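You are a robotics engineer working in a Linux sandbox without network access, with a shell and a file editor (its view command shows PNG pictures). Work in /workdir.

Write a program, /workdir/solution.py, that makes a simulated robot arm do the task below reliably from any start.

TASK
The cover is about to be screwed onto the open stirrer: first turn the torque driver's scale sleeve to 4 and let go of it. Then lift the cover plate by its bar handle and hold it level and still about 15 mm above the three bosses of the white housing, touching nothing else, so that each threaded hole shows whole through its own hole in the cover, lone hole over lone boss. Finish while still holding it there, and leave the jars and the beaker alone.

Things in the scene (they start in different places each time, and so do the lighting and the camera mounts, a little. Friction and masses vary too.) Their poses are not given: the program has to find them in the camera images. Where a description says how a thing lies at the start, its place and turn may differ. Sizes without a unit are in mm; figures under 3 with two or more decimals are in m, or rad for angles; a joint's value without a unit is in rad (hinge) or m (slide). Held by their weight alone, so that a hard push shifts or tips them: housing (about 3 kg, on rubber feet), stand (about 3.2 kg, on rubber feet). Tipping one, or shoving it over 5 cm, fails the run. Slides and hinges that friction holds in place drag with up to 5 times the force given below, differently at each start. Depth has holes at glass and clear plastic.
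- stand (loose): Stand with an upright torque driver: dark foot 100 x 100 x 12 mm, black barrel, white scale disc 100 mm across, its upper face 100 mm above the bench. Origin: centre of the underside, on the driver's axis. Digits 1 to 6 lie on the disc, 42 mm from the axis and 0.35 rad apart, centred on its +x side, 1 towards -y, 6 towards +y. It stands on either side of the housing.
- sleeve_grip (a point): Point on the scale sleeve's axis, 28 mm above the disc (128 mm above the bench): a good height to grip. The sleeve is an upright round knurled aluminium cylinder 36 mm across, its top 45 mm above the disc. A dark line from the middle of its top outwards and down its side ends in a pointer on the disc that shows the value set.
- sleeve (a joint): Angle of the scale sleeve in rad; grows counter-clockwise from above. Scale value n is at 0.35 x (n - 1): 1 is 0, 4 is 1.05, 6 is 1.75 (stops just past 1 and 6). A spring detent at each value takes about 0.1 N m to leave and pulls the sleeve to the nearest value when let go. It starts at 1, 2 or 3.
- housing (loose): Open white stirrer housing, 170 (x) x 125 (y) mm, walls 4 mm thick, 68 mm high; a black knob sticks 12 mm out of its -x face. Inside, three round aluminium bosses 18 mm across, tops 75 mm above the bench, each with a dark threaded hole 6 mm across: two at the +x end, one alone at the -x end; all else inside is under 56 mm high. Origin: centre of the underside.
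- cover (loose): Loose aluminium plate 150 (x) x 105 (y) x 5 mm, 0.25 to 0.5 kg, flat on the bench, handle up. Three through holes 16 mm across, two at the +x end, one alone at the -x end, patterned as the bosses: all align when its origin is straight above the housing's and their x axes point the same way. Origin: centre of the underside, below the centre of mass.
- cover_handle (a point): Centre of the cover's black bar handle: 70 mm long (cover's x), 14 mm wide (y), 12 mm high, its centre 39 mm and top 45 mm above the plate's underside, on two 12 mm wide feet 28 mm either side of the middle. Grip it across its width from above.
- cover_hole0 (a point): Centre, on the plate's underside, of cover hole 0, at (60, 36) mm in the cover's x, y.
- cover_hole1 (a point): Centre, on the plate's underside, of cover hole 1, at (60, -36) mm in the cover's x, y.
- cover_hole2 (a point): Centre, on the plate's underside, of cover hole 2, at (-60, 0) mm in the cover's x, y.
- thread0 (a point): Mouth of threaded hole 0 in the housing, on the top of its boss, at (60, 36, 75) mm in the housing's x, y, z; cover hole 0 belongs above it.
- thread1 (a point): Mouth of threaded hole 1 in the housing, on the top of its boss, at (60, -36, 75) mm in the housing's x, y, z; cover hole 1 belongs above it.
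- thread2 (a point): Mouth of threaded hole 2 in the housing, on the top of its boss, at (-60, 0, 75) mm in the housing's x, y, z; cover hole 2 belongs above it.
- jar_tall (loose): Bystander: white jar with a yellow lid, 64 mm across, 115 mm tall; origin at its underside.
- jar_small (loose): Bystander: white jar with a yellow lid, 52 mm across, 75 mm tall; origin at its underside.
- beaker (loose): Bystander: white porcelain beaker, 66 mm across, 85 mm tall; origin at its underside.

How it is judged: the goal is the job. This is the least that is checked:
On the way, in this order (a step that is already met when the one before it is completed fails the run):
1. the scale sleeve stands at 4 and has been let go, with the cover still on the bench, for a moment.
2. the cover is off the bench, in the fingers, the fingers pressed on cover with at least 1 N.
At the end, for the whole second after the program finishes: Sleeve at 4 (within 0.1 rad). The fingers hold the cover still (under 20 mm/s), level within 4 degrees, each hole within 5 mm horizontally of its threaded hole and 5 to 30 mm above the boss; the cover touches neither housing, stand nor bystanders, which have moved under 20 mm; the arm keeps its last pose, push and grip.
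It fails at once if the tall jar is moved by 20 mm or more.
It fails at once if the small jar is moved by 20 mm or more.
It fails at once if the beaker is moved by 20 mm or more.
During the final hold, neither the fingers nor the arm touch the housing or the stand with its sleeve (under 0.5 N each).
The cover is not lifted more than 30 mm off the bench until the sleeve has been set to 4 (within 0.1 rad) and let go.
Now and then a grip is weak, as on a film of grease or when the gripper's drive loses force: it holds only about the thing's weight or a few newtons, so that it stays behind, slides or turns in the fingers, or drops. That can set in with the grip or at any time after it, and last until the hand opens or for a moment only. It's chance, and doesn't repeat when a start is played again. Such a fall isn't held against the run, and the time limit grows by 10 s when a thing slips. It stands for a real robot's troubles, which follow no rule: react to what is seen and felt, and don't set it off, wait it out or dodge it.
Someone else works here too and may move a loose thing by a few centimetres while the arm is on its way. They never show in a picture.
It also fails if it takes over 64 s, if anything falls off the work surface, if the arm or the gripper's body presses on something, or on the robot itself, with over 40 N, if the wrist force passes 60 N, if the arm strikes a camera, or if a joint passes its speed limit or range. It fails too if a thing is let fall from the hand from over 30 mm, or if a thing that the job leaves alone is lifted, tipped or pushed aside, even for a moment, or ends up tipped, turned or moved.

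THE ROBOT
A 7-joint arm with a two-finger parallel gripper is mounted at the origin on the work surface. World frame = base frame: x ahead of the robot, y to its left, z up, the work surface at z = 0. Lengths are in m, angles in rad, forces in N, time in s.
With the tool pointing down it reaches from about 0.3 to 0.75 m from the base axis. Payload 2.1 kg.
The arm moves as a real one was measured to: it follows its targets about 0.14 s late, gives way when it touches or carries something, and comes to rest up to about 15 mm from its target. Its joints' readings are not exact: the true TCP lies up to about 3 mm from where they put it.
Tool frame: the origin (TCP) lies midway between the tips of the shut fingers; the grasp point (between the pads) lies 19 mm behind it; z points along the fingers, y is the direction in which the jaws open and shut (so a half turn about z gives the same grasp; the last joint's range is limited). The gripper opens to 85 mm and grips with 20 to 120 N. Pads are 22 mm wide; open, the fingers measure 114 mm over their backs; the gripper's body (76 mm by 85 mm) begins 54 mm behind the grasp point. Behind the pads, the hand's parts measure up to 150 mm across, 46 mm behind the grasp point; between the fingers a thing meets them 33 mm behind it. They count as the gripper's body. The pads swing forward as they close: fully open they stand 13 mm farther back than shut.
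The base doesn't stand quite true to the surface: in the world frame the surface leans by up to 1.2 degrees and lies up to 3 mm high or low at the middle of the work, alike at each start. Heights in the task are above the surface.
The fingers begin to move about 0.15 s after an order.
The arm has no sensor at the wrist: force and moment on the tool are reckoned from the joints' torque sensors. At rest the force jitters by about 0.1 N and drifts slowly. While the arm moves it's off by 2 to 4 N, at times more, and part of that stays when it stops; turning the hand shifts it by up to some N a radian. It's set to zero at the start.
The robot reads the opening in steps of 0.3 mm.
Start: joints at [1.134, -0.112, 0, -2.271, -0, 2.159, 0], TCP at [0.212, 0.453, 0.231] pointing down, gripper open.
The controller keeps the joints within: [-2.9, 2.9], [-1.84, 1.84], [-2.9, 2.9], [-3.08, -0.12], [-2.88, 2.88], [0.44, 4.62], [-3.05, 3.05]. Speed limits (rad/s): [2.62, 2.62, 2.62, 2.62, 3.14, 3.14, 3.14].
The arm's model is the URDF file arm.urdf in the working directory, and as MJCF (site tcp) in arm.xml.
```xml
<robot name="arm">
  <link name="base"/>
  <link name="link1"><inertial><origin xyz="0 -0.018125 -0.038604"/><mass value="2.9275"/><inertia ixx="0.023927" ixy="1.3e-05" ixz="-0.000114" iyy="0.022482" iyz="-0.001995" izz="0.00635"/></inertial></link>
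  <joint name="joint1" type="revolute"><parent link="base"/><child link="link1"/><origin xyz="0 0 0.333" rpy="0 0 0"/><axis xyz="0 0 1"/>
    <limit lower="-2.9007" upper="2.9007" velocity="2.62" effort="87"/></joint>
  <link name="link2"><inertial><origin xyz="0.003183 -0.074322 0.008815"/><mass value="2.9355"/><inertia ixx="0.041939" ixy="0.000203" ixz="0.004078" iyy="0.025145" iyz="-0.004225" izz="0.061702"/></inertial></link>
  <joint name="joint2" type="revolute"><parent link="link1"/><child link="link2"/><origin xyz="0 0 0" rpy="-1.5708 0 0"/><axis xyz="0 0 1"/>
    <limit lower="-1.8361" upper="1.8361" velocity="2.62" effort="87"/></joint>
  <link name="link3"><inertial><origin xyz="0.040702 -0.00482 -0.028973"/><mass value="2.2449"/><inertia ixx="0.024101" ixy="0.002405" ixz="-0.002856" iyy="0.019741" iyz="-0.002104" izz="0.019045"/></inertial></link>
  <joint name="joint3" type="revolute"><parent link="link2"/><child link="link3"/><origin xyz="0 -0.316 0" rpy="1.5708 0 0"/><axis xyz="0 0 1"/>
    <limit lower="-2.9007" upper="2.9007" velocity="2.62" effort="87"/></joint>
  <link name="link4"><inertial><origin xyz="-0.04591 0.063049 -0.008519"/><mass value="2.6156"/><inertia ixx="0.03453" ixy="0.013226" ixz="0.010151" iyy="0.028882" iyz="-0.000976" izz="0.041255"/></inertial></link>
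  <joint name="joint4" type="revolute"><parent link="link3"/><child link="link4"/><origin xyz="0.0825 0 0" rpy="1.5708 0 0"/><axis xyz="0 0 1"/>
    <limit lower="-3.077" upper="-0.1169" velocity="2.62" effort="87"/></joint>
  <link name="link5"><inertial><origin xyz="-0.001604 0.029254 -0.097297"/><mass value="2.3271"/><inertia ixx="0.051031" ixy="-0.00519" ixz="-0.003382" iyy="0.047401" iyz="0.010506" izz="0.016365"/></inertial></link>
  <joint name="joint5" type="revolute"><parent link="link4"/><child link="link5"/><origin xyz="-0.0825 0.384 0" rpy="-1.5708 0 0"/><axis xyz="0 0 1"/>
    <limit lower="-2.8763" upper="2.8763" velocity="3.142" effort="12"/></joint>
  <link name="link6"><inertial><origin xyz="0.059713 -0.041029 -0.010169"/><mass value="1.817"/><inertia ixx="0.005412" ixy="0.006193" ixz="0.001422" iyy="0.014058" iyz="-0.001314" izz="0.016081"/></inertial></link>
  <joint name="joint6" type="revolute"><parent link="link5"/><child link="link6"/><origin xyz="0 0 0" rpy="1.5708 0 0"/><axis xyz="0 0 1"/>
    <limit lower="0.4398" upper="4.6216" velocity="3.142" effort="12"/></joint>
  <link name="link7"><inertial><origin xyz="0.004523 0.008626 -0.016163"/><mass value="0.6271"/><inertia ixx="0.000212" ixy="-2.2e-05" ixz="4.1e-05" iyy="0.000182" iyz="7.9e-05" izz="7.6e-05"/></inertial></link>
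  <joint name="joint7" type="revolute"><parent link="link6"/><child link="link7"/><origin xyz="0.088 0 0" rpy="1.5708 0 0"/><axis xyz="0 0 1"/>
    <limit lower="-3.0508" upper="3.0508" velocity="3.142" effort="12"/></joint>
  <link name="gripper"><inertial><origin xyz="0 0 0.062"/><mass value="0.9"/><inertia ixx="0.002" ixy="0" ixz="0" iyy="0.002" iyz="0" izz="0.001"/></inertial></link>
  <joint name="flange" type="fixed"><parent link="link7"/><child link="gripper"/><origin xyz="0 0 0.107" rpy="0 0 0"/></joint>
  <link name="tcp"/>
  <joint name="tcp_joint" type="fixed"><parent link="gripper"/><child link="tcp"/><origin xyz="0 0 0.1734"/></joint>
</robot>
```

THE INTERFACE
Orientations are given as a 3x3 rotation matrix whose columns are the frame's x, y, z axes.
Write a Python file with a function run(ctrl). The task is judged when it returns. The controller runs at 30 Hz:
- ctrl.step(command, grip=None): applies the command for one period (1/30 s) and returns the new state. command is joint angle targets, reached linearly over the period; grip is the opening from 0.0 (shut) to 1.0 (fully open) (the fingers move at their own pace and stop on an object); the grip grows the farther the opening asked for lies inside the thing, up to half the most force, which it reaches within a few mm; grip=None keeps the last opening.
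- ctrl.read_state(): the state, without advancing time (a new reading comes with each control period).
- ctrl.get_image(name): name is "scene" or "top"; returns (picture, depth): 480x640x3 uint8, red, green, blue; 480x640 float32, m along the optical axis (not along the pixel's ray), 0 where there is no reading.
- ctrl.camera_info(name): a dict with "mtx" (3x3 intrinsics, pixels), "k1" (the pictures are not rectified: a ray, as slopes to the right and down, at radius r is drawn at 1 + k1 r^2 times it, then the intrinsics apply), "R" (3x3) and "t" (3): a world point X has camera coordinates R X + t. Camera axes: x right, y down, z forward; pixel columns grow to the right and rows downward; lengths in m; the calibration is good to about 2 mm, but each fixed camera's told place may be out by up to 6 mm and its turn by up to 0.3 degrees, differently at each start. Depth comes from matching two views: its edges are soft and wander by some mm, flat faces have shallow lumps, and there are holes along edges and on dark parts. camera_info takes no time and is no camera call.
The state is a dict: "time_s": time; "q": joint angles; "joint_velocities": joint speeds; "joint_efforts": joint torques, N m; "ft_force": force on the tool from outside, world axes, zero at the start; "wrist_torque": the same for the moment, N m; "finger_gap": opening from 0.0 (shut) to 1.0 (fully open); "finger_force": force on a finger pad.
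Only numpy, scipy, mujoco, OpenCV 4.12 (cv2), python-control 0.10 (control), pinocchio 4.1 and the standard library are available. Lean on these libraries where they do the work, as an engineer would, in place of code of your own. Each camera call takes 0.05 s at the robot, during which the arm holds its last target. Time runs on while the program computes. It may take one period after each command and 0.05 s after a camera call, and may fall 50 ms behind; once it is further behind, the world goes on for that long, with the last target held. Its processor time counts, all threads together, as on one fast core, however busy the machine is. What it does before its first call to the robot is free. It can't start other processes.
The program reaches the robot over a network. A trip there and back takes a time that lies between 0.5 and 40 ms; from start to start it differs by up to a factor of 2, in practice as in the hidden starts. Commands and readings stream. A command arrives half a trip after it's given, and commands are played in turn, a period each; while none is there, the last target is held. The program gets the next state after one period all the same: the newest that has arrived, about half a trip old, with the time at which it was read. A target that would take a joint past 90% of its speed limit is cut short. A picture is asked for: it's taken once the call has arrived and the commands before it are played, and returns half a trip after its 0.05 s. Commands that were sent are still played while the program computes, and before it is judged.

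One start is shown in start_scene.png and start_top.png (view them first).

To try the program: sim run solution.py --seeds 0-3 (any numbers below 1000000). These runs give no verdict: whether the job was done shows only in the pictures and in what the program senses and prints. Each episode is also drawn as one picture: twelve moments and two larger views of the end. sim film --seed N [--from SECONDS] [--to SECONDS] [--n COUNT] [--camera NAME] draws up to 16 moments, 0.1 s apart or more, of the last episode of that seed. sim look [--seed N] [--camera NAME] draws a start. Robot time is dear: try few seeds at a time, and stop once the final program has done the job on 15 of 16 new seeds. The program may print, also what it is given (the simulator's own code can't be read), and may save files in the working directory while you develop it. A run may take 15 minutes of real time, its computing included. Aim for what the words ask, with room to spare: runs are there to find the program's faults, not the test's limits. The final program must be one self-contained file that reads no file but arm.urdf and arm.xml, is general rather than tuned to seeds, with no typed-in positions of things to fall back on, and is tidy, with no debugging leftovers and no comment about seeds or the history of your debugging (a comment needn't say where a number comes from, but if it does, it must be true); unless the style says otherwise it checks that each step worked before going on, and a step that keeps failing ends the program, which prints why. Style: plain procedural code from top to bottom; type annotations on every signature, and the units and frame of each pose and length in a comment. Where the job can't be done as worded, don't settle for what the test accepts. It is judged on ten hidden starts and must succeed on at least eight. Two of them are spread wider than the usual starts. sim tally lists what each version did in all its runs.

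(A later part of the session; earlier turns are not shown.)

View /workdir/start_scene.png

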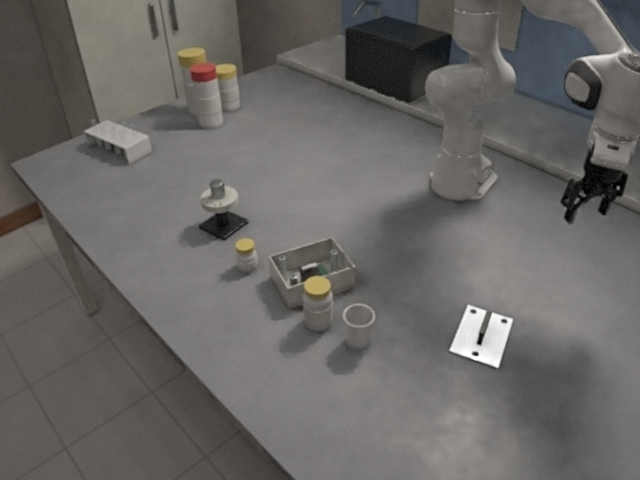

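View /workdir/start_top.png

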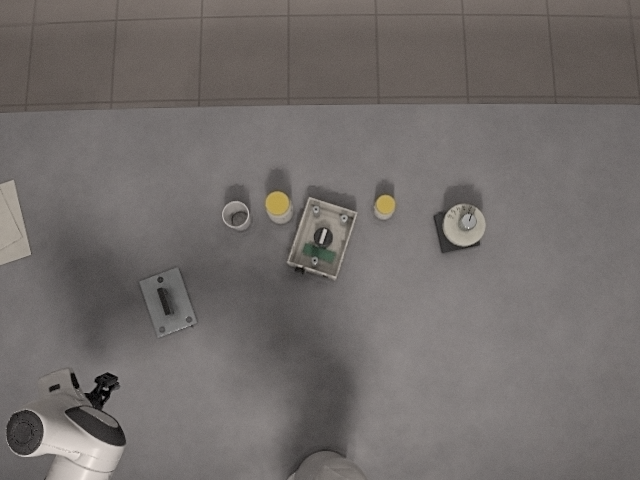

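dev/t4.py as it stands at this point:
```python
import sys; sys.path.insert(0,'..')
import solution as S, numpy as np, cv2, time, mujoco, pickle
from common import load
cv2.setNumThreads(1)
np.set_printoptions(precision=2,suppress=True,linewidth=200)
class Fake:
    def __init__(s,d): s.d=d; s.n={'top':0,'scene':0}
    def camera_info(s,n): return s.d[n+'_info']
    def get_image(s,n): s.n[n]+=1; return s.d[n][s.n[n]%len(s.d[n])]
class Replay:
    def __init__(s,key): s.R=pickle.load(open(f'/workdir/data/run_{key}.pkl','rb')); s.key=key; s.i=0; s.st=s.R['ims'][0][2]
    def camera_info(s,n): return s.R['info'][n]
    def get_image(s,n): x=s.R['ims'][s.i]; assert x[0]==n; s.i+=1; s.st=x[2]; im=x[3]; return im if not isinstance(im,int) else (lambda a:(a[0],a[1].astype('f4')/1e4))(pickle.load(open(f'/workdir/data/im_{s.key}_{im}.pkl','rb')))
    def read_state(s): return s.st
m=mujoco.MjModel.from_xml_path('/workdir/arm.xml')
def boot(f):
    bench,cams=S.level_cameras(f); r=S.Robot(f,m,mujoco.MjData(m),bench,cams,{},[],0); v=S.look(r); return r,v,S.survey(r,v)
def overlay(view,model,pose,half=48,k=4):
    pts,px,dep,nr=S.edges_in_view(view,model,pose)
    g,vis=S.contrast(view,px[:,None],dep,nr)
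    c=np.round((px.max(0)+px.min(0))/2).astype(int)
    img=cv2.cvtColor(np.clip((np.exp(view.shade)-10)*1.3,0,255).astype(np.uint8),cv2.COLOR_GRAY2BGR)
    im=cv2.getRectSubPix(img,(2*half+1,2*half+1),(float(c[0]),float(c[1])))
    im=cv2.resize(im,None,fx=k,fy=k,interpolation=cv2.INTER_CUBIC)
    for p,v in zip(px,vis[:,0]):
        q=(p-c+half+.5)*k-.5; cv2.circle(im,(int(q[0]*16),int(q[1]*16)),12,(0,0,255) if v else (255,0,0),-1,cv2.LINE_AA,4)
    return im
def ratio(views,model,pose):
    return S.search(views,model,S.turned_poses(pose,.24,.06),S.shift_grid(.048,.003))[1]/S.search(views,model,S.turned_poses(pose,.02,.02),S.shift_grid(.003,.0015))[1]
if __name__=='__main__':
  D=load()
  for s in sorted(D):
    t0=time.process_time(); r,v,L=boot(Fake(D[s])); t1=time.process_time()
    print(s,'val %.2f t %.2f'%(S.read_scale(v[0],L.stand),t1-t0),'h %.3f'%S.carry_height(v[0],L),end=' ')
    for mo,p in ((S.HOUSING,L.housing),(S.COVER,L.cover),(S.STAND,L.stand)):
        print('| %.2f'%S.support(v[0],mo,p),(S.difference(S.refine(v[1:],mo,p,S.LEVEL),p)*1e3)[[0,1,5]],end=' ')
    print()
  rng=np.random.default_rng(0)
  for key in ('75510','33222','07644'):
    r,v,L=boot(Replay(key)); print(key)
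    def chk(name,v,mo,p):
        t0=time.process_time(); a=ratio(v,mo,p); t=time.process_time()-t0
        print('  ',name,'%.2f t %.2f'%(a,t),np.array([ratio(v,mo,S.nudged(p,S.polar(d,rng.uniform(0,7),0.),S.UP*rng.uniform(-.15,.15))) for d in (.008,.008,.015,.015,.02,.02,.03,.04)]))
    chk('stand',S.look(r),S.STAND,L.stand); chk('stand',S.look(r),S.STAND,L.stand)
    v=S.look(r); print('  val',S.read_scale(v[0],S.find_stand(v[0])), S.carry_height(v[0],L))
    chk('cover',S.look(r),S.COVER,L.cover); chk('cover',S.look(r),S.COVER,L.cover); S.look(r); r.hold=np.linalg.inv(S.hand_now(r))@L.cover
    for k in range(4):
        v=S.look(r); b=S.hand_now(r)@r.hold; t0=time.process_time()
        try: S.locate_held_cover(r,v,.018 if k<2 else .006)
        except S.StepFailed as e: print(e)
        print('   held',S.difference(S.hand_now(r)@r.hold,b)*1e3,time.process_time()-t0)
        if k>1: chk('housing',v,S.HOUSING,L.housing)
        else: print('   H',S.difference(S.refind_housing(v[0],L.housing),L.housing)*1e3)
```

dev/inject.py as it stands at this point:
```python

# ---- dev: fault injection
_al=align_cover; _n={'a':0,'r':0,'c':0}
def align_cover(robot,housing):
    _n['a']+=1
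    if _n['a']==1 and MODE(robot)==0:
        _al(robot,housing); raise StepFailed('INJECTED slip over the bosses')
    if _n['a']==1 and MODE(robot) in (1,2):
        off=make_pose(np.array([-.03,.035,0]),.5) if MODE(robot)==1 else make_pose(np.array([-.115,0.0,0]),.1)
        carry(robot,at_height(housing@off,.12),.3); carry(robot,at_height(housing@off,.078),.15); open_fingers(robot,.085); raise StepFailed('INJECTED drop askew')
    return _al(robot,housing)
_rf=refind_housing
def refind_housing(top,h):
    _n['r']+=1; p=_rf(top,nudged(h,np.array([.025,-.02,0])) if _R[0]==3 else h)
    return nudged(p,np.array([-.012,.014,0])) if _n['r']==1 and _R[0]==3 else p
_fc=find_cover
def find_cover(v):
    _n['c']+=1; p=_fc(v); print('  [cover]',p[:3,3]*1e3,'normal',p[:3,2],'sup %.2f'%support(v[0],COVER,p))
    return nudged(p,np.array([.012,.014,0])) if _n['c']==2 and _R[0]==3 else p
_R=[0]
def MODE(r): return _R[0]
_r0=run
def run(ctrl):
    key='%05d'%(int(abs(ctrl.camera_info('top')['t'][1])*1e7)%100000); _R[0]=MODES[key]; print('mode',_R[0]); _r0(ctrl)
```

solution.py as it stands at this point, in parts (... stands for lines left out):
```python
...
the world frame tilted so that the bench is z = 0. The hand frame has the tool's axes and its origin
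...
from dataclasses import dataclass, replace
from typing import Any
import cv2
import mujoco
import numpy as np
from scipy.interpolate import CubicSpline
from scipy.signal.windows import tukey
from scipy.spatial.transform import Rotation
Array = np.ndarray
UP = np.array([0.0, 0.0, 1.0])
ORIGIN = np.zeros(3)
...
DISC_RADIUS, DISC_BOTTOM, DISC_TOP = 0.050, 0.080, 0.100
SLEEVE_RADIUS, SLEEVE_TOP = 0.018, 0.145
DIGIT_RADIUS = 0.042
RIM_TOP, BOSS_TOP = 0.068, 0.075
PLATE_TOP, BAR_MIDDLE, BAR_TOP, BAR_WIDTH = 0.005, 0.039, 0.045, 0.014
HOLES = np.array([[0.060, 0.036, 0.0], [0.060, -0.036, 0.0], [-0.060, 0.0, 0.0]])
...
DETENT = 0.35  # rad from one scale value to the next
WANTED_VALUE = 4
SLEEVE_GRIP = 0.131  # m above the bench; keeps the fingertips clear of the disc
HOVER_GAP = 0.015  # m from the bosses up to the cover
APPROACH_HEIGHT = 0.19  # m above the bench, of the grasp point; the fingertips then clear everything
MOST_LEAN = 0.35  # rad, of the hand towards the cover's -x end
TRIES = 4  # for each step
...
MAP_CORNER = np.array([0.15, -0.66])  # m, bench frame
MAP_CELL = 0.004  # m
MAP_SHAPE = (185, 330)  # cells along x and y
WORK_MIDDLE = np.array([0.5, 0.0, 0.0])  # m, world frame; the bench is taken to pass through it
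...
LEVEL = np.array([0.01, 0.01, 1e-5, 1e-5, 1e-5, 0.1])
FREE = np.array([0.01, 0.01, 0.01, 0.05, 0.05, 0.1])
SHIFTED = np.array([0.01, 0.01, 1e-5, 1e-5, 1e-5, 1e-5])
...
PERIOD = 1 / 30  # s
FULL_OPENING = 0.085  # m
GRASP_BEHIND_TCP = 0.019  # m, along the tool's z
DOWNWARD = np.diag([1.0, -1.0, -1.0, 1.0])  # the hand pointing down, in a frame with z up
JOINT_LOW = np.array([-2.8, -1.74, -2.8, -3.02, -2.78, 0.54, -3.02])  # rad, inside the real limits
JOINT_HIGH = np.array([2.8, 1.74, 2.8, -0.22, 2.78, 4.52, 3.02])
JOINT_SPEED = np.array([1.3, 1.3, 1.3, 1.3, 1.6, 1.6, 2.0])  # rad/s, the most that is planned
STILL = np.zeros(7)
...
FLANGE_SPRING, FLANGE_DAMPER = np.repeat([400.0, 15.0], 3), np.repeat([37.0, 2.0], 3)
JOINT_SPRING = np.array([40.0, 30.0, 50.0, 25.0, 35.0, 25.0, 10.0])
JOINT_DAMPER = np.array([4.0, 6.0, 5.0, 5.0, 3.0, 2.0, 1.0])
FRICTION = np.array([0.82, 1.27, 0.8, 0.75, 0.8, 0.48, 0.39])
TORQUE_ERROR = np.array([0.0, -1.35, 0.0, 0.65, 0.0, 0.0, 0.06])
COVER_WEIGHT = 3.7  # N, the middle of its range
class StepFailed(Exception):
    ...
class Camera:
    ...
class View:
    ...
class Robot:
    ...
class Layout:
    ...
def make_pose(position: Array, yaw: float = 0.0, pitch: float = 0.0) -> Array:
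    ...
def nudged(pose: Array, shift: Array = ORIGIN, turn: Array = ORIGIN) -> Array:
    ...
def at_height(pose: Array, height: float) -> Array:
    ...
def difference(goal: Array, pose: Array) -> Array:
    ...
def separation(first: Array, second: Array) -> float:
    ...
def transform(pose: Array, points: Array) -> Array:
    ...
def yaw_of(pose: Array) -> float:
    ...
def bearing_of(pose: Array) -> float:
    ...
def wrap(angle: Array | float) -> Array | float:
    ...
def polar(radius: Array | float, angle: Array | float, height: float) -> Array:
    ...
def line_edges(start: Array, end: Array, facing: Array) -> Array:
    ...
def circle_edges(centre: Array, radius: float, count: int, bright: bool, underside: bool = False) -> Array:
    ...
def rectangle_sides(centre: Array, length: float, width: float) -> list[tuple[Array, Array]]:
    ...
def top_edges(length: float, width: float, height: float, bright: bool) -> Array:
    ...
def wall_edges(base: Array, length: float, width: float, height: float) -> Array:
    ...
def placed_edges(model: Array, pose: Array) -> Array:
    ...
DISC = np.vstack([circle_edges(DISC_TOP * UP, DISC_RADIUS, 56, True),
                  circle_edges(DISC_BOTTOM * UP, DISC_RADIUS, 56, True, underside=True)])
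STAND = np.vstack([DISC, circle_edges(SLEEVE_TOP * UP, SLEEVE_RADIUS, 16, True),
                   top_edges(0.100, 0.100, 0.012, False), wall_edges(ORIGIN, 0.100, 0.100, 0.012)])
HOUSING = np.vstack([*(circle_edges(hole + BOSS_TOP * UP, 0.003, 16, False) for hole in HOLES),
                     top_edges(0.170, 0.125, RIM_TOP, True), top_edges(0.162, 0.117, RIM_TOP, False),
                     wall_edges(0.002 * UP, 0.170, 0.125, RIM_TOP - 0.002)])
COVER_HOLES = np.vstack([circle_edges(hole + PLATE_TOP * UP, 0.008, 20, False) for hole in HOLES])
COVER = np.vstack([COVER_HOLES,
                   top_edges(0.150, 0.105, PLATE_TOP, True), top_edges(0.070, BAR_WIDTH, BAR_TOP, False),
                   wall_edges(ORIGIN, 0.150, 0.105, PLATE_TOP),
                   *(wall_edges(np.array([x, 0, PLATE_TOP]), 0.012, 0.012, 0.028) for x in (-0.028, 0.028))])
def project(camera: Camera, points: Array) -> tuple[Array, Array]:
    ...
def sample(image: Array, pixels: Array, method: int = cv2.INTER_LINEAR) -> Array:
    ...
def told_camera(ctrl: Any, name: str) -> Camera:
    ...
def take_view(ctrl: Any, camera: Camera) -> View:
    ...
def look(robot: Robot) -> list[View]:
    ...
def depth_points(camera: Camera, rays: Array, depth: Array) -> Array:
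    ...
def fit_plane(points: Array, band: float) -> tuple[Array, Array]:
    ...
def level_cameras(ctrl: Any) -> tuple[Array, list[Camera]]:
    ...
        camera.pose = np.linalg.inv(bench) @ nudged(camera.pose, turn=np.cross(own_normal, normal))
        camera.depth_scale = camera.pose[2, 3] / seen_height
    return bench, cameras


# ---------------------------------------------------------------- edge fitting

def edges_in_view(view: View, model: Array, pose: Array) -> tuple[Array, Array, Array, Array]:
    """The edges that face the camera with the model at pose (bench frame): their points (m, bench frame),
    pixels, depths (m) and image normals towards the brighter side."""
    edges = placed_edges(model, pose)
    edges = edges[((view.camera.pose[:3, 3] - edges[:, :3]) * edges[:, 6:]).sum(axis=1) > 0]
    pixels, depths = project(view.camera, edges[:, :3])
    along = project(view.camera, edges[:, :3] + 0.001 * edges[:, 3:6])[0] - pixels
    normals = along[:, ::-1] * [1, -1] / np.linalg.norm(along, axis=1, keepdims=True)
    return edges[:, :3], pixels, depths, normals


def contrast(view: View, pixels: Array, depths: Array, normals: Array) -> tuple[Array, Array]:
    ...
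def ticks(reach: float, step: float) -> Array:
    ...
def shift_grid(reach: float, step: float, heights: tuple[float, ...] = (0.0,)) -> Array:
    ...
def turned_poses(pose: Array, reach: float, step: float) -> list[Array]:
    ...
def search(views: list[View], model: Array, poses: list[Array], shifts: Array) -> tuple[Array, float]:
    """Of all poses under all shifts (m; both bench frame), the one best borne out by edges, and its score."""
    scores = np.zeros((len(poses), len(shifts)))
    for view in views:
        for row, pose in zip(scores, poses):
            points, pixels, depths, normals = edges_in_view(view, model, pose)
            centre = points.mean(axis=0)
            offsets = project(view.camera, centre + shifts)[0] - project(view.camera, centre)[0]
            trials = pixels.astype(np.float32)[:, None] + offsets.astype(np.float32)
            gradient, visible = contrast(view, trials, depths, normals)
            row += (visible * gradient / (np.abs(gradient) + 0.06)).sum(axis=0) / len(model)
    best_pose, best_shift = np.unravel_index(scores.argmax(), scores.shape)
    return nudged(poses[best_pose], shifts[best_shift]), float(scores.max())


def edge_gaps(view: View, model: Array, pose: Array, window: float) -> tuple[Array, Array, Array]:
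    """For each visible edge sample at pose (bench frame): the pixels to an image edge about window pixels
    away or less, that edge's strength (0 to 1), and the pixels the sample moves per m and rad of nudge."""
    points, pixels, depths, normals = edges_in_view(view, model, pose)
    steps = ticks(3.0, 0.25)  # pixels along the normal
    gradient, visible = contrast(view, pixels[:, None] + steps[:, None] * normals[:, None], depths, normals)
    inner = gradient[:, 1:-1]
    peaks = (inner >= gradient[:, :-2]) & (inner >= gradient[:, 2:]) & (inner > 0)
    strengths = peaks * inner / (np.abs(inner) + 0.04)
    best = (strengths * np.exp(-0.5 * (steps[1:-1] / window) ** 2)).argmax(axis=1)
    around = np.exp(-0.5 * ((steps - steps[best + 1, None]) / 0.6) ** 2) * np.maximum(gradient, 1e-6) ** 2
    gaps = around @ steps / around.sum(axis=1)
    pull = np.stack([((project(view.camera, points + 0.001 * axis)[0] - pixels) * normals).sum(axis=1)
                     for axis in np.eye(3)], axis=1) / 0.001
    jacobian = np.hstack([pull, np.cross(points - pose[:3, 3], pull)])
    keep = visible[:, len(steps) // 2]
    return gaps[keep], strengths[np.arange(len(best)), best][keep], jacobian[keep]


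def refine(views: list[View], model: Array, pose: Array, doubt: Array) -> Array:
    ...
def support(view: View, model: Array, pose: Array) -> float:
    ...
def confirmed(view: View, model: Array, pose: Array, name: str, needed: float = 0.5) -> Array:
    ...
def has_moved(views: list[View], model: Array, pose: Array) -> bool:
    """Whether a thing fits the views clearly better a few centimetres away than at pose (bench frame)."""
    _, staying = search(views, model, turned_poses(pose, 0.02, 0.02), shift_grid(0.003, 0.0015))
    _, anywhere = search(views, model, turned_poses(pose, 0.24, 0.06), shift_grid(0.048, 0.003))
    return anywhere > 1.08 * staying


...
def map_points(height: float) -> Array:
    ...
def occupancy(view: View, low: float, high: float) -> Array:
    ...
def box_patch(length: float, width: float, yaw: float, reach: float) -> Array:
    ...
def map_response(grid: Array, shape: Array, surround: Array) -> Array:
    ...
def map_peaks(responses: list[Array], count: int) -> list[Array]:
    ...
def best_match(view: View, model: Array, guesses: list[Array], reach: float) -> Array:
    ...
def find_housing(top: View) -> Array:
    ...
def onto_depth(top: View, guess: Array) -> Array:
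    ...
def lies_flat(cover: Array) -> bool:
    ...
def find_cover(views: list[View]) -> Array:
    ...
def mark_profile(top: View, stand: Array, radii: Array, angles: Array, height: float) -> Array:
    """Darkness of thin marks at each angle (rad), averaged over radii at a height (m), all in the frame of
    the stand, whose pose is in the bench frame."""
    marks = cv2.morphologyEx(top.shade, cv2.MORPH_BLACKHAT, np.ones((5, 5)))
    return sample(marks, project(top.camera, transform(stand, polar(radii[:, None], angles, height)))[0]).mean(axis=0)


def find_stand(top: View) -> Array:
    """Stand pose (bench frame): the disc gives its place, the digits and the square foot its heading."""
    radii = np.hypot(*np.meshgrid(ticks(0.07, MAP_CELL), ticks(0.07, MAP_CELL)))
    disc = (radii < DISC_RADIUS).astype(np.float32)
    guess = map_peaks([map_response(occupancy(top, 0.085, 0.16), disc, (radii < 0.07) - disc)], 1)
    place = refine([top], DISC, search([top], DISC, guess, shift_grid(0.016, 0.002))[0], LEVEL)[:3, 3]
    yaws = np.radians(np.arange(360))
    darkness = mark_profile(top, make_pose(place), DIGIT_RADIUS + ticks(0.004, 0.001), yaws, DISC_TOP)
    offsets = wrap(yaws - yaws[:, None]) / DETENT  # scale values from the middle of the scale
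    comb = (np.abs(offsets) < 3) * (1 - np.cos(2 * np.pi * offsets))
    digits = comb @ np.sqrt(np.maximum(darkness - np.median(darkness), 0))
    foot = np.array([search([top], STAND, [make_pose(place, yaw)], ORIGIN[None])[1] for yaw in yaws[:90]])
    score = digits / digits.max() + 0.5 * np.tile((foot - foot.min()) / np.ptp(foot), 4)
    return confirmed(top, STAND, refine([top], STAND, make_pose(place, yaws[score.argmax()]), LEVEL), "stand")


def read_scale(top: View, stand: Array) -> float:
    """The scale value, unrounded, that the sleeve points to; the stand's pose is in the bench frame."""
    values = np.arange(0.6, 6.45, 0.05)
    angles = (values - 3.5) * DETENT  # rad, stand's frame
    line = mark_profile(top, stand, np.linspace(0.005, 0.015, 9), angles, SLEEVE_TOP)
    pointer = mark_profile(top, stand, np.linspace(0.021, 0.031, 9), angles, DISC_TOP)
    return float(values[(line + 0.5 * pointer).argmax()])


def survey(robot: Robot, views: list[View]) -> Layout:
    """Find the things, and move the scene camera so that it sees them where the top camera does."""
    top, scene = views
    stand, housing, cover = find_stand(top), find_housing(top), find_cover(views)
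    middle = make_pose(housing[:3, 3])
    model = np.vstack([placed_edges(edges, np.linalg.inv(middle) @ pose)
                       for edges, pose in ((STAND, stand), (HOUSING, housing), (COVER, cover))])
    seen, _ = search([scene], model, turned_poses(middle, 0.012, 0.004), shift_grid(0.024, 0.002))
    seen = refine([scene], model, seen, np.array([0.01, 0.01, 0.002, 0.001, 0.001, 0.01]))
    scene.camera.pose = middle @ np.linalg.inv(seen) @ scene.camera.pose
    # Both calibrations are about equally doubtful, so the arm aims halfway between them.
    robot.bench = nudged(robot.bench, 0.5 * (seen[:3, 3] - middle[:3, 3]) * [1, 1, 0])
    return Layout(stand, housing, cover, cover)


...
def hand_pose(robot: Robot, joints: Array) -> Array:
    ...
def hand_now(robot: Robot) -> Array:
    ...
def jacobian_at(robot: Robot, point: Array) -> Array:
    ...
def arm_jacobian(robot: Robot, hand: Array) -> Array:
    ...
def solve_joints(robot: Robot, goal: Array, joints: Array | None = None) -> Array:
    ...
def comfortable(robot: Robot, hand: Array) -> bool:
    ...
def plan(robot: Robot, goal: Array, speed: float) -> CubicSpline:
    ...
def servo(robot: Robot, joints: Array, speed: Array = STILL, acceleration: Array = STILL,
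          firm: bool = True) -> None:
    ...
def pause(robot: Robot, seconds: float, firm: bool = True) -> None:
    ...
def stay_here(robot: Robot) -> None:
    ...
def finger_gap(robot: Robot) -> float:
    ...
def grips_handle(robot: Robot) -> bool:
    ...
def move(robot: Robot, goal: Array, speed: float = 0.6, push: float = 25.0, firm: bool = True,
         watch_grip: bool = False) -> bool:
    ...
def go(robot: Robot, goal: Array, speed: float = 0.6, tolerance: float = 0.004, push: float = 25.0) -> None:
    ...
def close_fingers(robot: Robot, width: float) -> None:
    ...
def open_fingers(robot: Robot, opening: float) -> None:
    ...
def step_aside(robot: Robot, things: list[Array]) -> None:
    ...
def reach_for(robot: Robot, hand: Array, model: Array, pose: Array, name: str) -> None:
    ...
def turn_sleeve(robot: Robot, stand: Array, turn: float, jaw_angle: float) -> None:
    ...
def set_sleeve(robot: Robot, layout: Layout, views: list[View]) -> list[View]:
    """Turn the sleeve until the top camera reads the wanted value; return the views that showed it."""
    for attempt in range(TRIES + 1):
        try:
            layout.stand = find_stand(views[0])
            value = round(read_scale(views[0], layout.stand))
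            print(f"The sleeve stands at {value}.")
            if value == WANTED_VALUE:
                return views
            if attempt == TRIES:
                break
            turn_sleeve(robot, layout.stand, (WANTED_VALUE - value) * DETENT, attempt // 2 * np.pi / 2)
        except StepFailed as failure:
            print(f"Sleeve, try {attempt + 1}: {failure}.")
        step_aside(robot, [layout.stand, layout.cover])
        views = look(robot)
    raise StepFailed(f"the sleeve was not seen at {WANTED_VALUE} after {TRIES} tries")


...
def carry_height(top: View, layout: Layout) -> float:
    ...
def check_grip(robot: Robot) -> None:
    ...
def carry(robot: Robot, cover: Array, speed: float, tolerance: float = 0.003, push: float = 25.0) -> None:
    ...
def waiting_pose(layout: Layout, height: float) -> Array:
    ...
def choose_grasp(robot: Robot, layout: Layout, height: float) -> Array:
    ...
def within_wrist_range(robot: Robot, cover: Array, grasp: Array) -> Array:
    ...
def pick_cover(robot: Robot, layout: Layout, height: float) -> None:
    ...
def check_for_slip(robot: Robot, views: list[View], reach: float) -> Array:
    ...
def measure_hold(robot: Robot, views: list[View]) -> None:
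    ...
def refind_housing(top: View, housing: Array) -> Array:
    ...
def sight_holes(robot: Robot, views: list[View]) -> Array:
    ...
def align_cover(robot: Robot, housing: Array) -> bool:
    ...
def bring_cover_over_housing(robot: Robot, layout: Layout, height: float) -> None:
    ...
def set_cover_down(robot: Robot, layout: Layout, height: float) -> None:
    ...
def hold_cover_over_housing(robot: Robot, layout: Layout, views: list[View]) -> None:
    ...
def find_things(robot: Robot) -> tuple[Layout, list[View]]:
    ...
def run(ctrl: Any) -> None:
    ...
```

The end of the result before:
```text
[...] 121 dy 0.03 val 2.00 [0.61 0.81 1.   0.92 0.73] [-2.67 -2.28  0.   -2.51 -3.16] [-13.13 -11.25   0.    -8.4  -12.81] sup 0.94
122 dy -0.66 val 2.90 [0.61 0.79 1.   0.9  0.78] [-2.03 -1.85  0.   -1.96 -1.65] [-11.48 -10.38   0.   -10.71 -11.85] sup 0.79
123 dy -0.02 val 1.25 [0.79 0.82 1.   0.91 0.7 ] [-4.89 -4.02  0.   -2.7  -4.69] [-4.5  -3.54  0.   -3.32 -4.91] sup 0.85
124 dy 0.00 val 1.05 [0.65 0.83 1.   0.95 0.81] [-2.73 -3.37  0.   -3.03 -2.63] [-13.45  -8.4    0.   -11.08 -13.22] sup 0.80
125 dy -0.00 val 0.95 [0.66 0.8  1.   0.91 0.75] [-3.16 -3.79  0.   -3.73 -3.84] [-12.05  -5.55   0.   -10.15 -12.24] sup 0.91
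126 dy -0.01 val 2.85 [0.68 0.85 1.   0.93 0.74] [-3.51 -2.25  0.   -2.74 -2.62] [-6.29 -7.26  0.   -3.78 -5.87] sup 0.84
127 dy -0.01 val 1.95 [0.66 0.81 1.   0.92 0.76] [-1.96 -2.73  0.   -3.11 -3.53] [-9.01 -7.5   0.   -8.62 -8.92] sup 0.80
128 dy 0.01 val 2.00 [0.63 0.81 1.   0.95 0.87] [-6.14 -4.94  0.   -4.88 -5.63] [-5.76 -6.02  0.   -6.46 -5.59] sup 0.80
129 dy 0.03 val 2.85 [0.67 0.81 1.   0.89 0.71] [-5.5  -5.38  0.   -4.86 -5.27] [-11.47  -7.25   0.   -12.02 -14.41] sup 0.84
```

```bash
cd /workdir; python3 - <<'E'
exec(open('/workdir/dev/ed.py').read())
between("def find_stand","def read_scale",'''def find_stand(views: list[View]) -> Array:
    """Stand pose (bench frame): the disc gives its place and the digits its heading. As a faint digit could put
    that out by a whole scale value, the square foot has a say in both views."""
    top, scene = views
    radii = np.hypot(*np.meshgrid(ticks(0.07, MAP_CELL), ticks(0.07, MAP_CELL)))
    disc = (radii < DISC_RADIUS).astype(np.float32)
    guess = map_peaks([map_response(occupancy(top, 0.085, 0.16), disc, (radii < 0.07) - disc)], 1)
    place = refine([top], DISC, search([top], DISC, guess, shift_grid(0.016, 0.002))[0], SHIFTED)[:3, 3]
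    yaws = np.radians(np.arange(360))
    darkness = mark_profile(top, make_pose(place), DIGIT_RADIUS + ticks(0.004, 0.001), yaws, DISC_TOP)
    offsets = wrap(yaws - yaws[:, None]) / DETENT  # scale values from the middle of the scale
    comb = (np.abs(offsets) < 3) * (1 - np.cos(2 * np.pi * offsets))
    digits = comb @ np.sqrt(np.maximum(darkness - np.median(darkness), 0))
    headings = yaws[digits.argmax()] + ticks(2 * DETENT, DETENT)
    scores = np.interp(headings, yaws, digits / digits.max(), period=2 * np.pi)
    for index, heading in enumerate(headings):
        poses = turned_poses(make_pose(place, heading), 0.04, 0.04)
        scores[index] += 4 * (search([replace(top, signed=False)], STAND, poses, ORIGIN[None])[1]
                              + search([scene], STAND, poses, shift_grid(0.02, 0.002))[1])
    return confirmed(top, DISC, make_pose(place, headings[scores.argmax()]), "stand")


''')
rep("find_stand(top), find_housing","find_stand(views), find_housing")
rep("find_stand(views[0])","find_stand(views)")
rep("turned_poses(pose, 0.02, 0.02), shift_grid(0.003, 0.0015))","turned_poses(pose, 0.06, 0.02), shift_grid(0.0045, 0.0015))")
rep('''            if value == WANTED_VALUE:
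                return views
            if attempt == TRIES:
                break
            turn_sleeve(robot, layout.stand, (WANTED_VALUE - value) * DETENT, attempt // 2 * np.pi / 2)
''','''            if value == WANTED_VALUE and attempt > 0:  # it never starts there: such a reading needs a second look
                return views
            if attempt == TRIES:
                break
            if value != WANTED_VALUE:
                turn_sleeve(robot, layout.stand, (WANTED_VALUE - value) * DETENT, attempt // 2 * np.pi / 2)
''')
save()
E
cd dev; sed -i 's/S.turned_poses(pose,.02,.02),S.shift_grid(.003,.0015)/S.turned_poses(pose,.06,.02),S.shift_grid(.0045,.0015)/' t4.py; cat > t11.py <<'E'
from t4 import *
D=load(); rng=np.random.default_rng(0); A=[];V=[]
for s in sorted(D):
    r,v,L=boot(Fake(D[s])); V.append(S.read_scale(v[0],L.stand))
    A.append([[ratio(v[1:],mo,S.nudged(p,S.polar(d,rng.uniform(0,7),0.))) for d in (0,.015,.02,.03)] for mo,p in ((S.HOUSING,L.housing),(S.COVER,L.cover),(S.STAND,L.stand))])
print(np.array(V)); A=np.array(A)
for q in (0,10,50,100): print(q); print(np.percentile(A,q,axis=0))
E
OMP_NUM_THREADS=1 OPENBLAS_NUM_THREADS=1 python3 t11.py
```

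```text
[1.95 3.05 1.95 3.   2.05 3.   2.85 1.   1.9  3.05 1.8  1.   2.85 2.95 3.05 2.   3.05 1.95 0.95 2.95 1.9  1.95 2.05 3.15 0.85 1.95 1.9  0.95 0.9  1.95 3.   3.   1.95 2.   2.9  1.2  1.05 0.9  2.8
 1.95 1.95 2.85]
0
[[0.92 1.02 1.23 1.31]
 [0.93 1.12 1.19 1.66]
 [0.96 1.15 1.38 1.49]]
10
[[0.97 1.13 1.31 1.48]
 [0.96 1.18 1.41 1.77]
 [0.98 1.3  1.48 1.62]]
50
[[0.99 1.25 1.54 1.9 ]
 [0.99 1.46 1.64 2.16]
 [0.99 1.44 1.71 1.99]]
100
[[1.   1.53 1.93 2.62]
 [1.05 2.03 2.29 4.18]
 [1.07 1.99 2.21 2.88]]
```

```bash
cd /workdir/dev; cat > t12.py <<'E'
from t4 import *
D=load(); T=[]
for s in sorted(D):
    r,v,L=boot(Fake(D[s]))
    for mo,p in ((S.COVER,L.cover),(S.STAND,L.stand)):
        a=ratio(v[1:],mo,p)
        if a>1.015:
            b=S.search(v[1:],mo,S.turned_poses(p,.24,.06),S.shift_grid(.048,.003))[0]; print(s,'%.2f'%a,S.difference(b,p)*1e3); T.append(np.vstack([overlay(v[1],mo,p),overlay(v[1],mo,b)]))
cv2.imwrite('../pics/z.png',np.hstack(T))
E
OMP_NUM_THREADS=1 OPENBLAS_NUM_THREADS=1 python3 t12.py
```

View /workdir/pics/z.png

```text
5 1.03 [  0.   0.   0.   0.   0. 180.]
8 1.07 [   0.    0.    0.    0.    0. -120.]
103 1.07 [   0.    0.    0.    0.    0. -120.]
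110 1.03 [  0.   3.   0.   0.   0. 180.]
112 1.05 [  0.   0.   0.   0.   0. 120.]
126 1.03 [  0.   0.   0.   0.   0. 120.]
```

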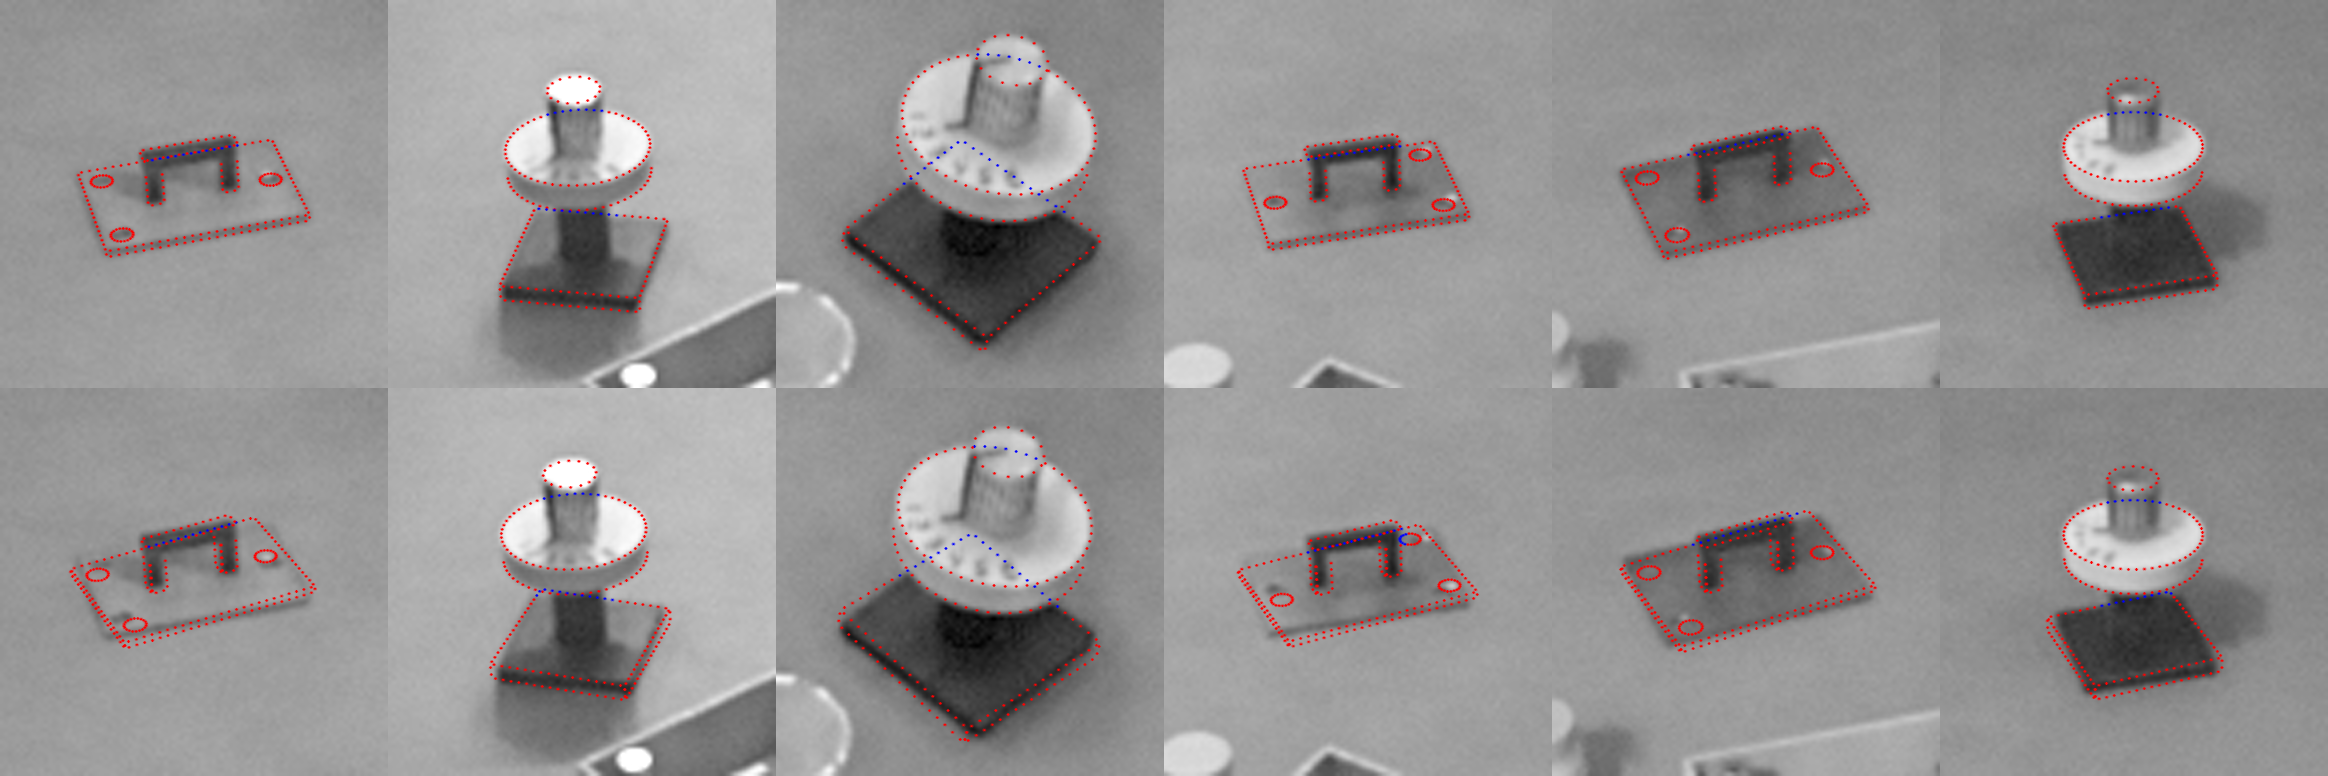

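```bash
cd /workdir; python3 - <<'E'
exec(open('/workdir/dev/ed.py').read())
between("def edges_in_view","    pixels, depths = project(view.camera, edges",'''def facing_edges(view: View, model: Array, pose: Array) -> Array:
    """The part of the model that faces the camera with the thing at pose (bench frame)."""
    eye = transform(np.linalg.inv(pose), view.camera.pose[:3, 3])  # m, thing's frame
    return model[((eye - model[:, :3]) * model[:, 6:]).sum(axis=1) > 0]


def edges_in_view(view: View, model: Array, pose: Array) -> tuple[Array, Array, Array, Array]:
    """For the model at pose (bench frame): its points (m, bench frame), their pixels and depths (m), and the
    image normals towards the brighter side."""
    edges = placed_edges(model, pose)
''')
rep('''        for row, pose in zip(scores, poses):
            points, pixels, depths, normals = edges_in_view(view, model, pose)''','''        edges = facing_edges(view, model, poses[len(poses) // 2])  # the same for all, so that scores compare
        for row, pose in zip(scores, poses):
            points, pixels, depths, normals = edges_in_view(view, edges, pose)''')
rep('''    points, pixels, depths, normals = edges_in_view(view, model, pose)
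    steps''','''    points, pixels, depths, normals = edges_in_view(view, facing_edges(view, model, pose), pose)
    steps''')
rep("anywhere > 1.08 * staying","anywhere > 1.07 * staying")
save()
E
cd dev; sed -i 's/S.edges_in_view(view,model,pose)/S.edges_in_view(view,S.facing_edges(view,model,pose),pose)/' t4.py; OMP_NUM_THREADS=1 OPENBLAS_NUM_THREADS=1 python3 t11.py
cat >> check.py <<'E'
_hm=has_moved
def has_moved(views,model,pose):
    a=search(views,model,turned_poses(pose,.24,.06),shift_grid(.048,.003))[1]/search(views,model,turned_poses(pose,.06,.02),shift_grid(.0045,.0015))[1]
    if a>1.01: print('  [moved?] %.2f'%a,len(model))
    return a>1.07
_rs=read_scale
def read_scale(*a):
    v=_rs(*a); print('  [val] %.2f'%v); return v
_ref=refine
def refine(views,model,pose,doubt):
    p=_ref(views,model,pose,doubt)
    if doubt is FREE and len(views)==2: _last[0]=p
    return p
_last=[None]
_s2=check_for_slip
def check_for_slip(robot,views,reach):
    h=hand_now(robot); b=h@robot.hold; c=_s2(robot,views,reach); d=difference(_last[0],b); print('         dz %.1f pitch %.3f'%(d[2]*1e3,d[3:]@h[:3,1])); return c
E
sed -i 's/off=make_pose(np.array(\[-.03,.035,0\]),.5) if MODE(robot)==1 else make_pose(np.array(\[-.115,0.0,0\]),.1)/off=make_pose(np.array([0,-.07,0]),.2) if MODE(robot)==1 else make_pose(np.array([-.01,-.075,0]),1.3)/' inject.py
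cd ..; (cat solution.py; echo "GROUND=False; MODES={'67127':1,'57780':2}"; cat dev/check.py dev/inject.py dev/harness.py) > dev/x3.py; sim run dev/x3.py --seeds 5,19;  (cat solution.py; echo GROUND=False; cat dev/check.py dev/harness.py) > dev/x2.py; sim run dev/x2.py --seeds 122,106,123,112 | grep -v drawn
```

```text
[1.95 3.05 1.95 3.   2.05 3.   2.85 1.   1.9  3.05 1.8  1.   2.85 2.95 3.05 2.   3.05 1.95 0.95 2.95 1.9  1.95 2.05 3.15 0.85 1.95 1.9  0.95 0.9  1.95 3.   3.   1.95 2.   2.9  1.2  1.05 0.9  2.8
 1.95 1.95 2.85]
0
[[0.92 1.02 1.22 1.31]
 [0.93 1.15 1.23 1.65]
 [0.96 1.16 1.37 1.48]]
10
[[0.96 1.13 1.31 1.48]
 [0.97 1.21 1.41 1.79]
 [0.98 1.3  1.48 1.63]]
50
[[0.99 1.25 1.55 1.92]
 [0.99 1.45 1.64 2.16]
 [0.99 1.43 1.71 1.99]]
100
[[1.01 1.53 1.97 2.62]
 [1.   2.03 2.29 4.18]
 [1.   1.99 2.23 2.88]]
seed 5: ran (32.97 s, 2.67 s of it while the program computed)
  peaks (forces smoothed over 0.04 s; joint_speed as a share of its limit): {'wrist_N': 5.91, 'joint_speed': 0.51}
  printed:
    mode 1
      [cover] [ 489.11 -401.43   -0.  ] normal [0. 0. 1.] sup 1.00
      [val] 3.00
    The sleeve stands at 3.
      [val] 3.90
    The sleeve stands at 4.
      [cover] [ 489.06 -401.4    -0.  ] normal [0. 0. 1.] sup 1.00
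      [lean] 0.35 t 8.1 [ 489.06 -401.4    -0.  ] -0.36 h 0.120
      [slip] t 15.4 level [-1.41 -2.28  3.22] sup 1.00 0.66
             dz 0.1 pitch -0.008
      [slip] t 17.8 level [ 3.44 -1.13 -2.82] sup 0.85 0.67
             dz -0.7 pitch 0.009
    Cover, try 1: INJECTED drop askew.
      [cover] [508.08 -36.25  -0.  ] normal [ 0. -0.  1.] sup 1.00
      [lean] 0.20 t 22.4 [508.08 -36.25  -0.  ] -0.13 h 0.120
      [slip] t 28.6 level [-0.73 -3.03 -4.64] sup 0.95 0.70
             dz 0.5 pitch 0.004
      [slip] t 30.0 level [-0.07 -1.18  2.67] sup 0.85 0.70
             dz 0.0 pitch 0.001
      [slip] t 31.2 level [ 0.9  -0.32 -6.01] sup 0.83 0.66
             dz -0.8 pitch 0.007
    The holes are up to 1.0 mm off, 15.6 mm above the bosses.
    FINISH t 31.6
    Done: the cover is held over the bosses.
    key 67127 end 31.6
seed 19: ran (57.91 s, 3.47 s of it while the program computed)
  peaks (forces smoothed over 0.04 s; joint_speed as a share of its limit): {'wrist_N': 8.48, 'joint_speed': 0.64}
  printed:
    mode 2
      [cover] [ 412.34 -406.6    -0.  ] normal [-0.  0.  1.] sup 0.94
      [val] 2.05
    The sleeve stands at 2.
      [val] 4.10
    The sleeve stands at 4.
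      [cover] [ 412.35 -406.61   -0.  ] normal [-0.  0.  1.] sup 0.94
      [lean] 0.35 t 9.0 [ 412.35 -406.61   -0.  ] 0.89 h 0.120
      [slip] t 16.8 level [-2.14  2.44  9.89] sup 0.95 0.80
             dz 0.5 pitch -0.001
      [slip!] t 19.0 [ -1.78  -0.26  -9.82   0.18 -49.44   8.21]
    Cover, try 1: the cover has slipped in the fingers.
      [cover] [531.7   32.37  65.34] normal [0.02 0.   1.  ] sup 0.93
      [lean] 0.35 t 22.6 [531.7   32.37  65.34] 0.06 h 0.147
      [slip] t 29.6 level [-0.53  0.05 -1.17] sup 0.98 0.40
             dz 1.6 pitch 0.018
      [slip!] t 31.9 [   0.4     2.05    1.38   10.75 -172.25    1.23]
    Cover, try 2: the cover has slipped in the fingers.
      [cover] [532.87  33.63  75.44] normal [0.   0.01 1.  ] sup 0.95
      [lean] 0.35 t 35.9 [532.87  33.63  75.44] 0.06 h 0.146
      [slip] t 42.9 level [-0.12  2.72 12.25] sup 0.95 0.73
             dz 0.3 pitch 0.004
      [slip] t 45.1 level [-0.49 -1.16  3.78] sup 0.89 0.67
             dz -0.2 pitch 0.008
    Cover, try 3: INJECTED drop askew.
      [cover] [ 519.91 -124.47   -0.  ] normal [-0. -0.  1.] sup 1.00
      [lean] 0.35 t 50.5 [ 519.91 -124.47   -0.  ] 1.66 h 0.120
      [moved?] 1.16 364
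    Cover, try 4: the cover has been moved.
    Given up: the cover was not brought over the bosses in 4 tries.
    key 57780 end 56.5
seed 5 drawn, picture: /workdir/pics/film_76_5.png
seed 19 drawn, picture: /workdir/pics/film_76_19.png
2 run
seed 122: ran (26.21 s, 2.12 s of it while the program computed)
  peaks (forces smoothed over 0.04 s; joint_speed as a share of its limit): {'wrist_N': 4.51, 'joint_speed': 0.52}; upsets: ['stand was moved 25 mm at 1.7 s']
  printed:
      [val] 2.90
    The sleeve stands at 3.
      [moved?] 2.45 280
    Sleeve, try 1: the stand has been moved.
      [val] 2.95
    The sleeve stands at 3.
      [val] 4.05
    The sleeve stands at 4.
      [lean] 0.35 t 11.3 [ 514.45 -320.92   -0.  ] -0.76 h 0.145
      [slip] t 19.1 level [-1.02 -0.98  1.79] sup 1.00 0.76
             dz -1.0 pitch 0.000
      [slip] t 20.9 level [ 1.   -0.63 -2.21] sup 0.97 0.70
             dz -0.9 pitch -0.009
      [slip] t 22.7 level [ 1.63 -0.23 -4.26] sup 0.98 0.73
             dz -1.2 pitch -0.011
    The holes are up to 1.7 mm off, 15.3 mm above the bosses.
      [slip] t 24.5 level [ 0.2   0.57 -7.18] sup 0.93 0.73
             dz -1.4 pitch -0.012
    The holes are up to 0.3 mm off, 14.4 mm above the bosses.
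    FINISH t 24.9
    Done: the cover is held over the bosses.
    key 01302 end 24.9
seed 106: ran (22.77 s, 1.79 s of it while the program computed)
  peaks (forces smoothed over 0.04 s; joint_speed as a share of its limit): {'wrist_N': 5.43, 'joint_speed': 0.65}
  printed:
      [val] 0.95
    The sleeve stands at 1.
      [val] 4.05
    The sleeve stands at 4.
      [lean] 0.35 t 8.7 [ 583.53 -256.45   -0.  ] 2.21 h 0.120
      [slip] t 17.2 level [ 3.   -3.88 -1.27] sup 1.00 0.60
             dz -0.4 pitch -0.001
      [slip] t 19.2 level [ 0.67 -0.16 -1.78] sup 0.98 0.61
             dz -1.1 pitch 0.005
      [slip] t 21.1 level [ 1.    0.46 -7.02] sup 0.87 0.59
             dz -1.4 pitch 0.000
    The holes are up to 0.9 mm off, 15.6 mm above the bosses.
    FINISH t 21.4
    Done: the cover is held over the bosses.
    key 14016 end 21.4
seed 123: ran (27.58 s, 1.92 s of it while the program computed)
  peaks (forces smoothed over 0.04 s; joint_speed as a share of its limit): {'wrist_N': 6.69, 'joint_speed': 0.65}; upsets: ['stand was moved 18 mm at 2.3 s']
  printed:
      [val] 1.20
    The sleeve stands at 1.
      [moved?] 2.08 280
    Sleeve, try 1: the stand has been moved.
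      [val] 1.05
    The sleeve stands at 1.
      [val] 3.90
    The sleeve stands at 4.
      [lean] 0.35 t 12.8 [543.18 397.62  -0.  ] -1.66 h 0.151
      [slip] t 21.5 level [2.42 1.28 4.94] sup 0.99 0.61
             dz -0.1 pitch 0.010
      [slip] t 24.0 level [1.4  0.37 0.88] sup 0.99 0.61
             dz -2.6 pitch -0.000
      [slip] t 25.9 level [2.12 0.65 3.49] sup 0.78 0.68
             dz -2.3 pitch -0.008
    The holes are up to 1.1 mm off, 15.7 mm above the bosses.
    FINISH t 26.3
    Done: the cover is held over the bosses.
    key 25073 end 26.3
seed 112: ran (19.74 s, 1.79 s of it while the program computed)
  peaks (forces smoothed over 0.04 s; joint_speed as a share of its limit): {'wrist_N': 5.2, 'joint_speed': 0.56}
  printed:
      [val] 0.85
    The sleeve stands at 1.
      [val] 3.95
    The sleeve stands at 4.
      [lean] 0.35 t 8.2 [ 507.06 -280.73   -0.  ] -0.30 h 0.130
      [slip] t 14.7 level [-0.17 -0.18 10.61] sup 0.79 0.73
             dz -0.1 pitch -0.011
      [slip] t 16.7 level [  0.03   1.5  -21.95] sup 0.85 0.69
             dz -0.5 pitch 0.001
      [slip] t 18.0 level [  0.63   1.32 -26.87] sup 0.95 0.72
             dz -1.3 pitch -0.013
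    The holes are up to 0.9 mm off, 15.0 mm above the bosses.
    FINISH t 18.4
    Done: the cover is held over the bosses.
    key 91769 end 18.4
4 run
```

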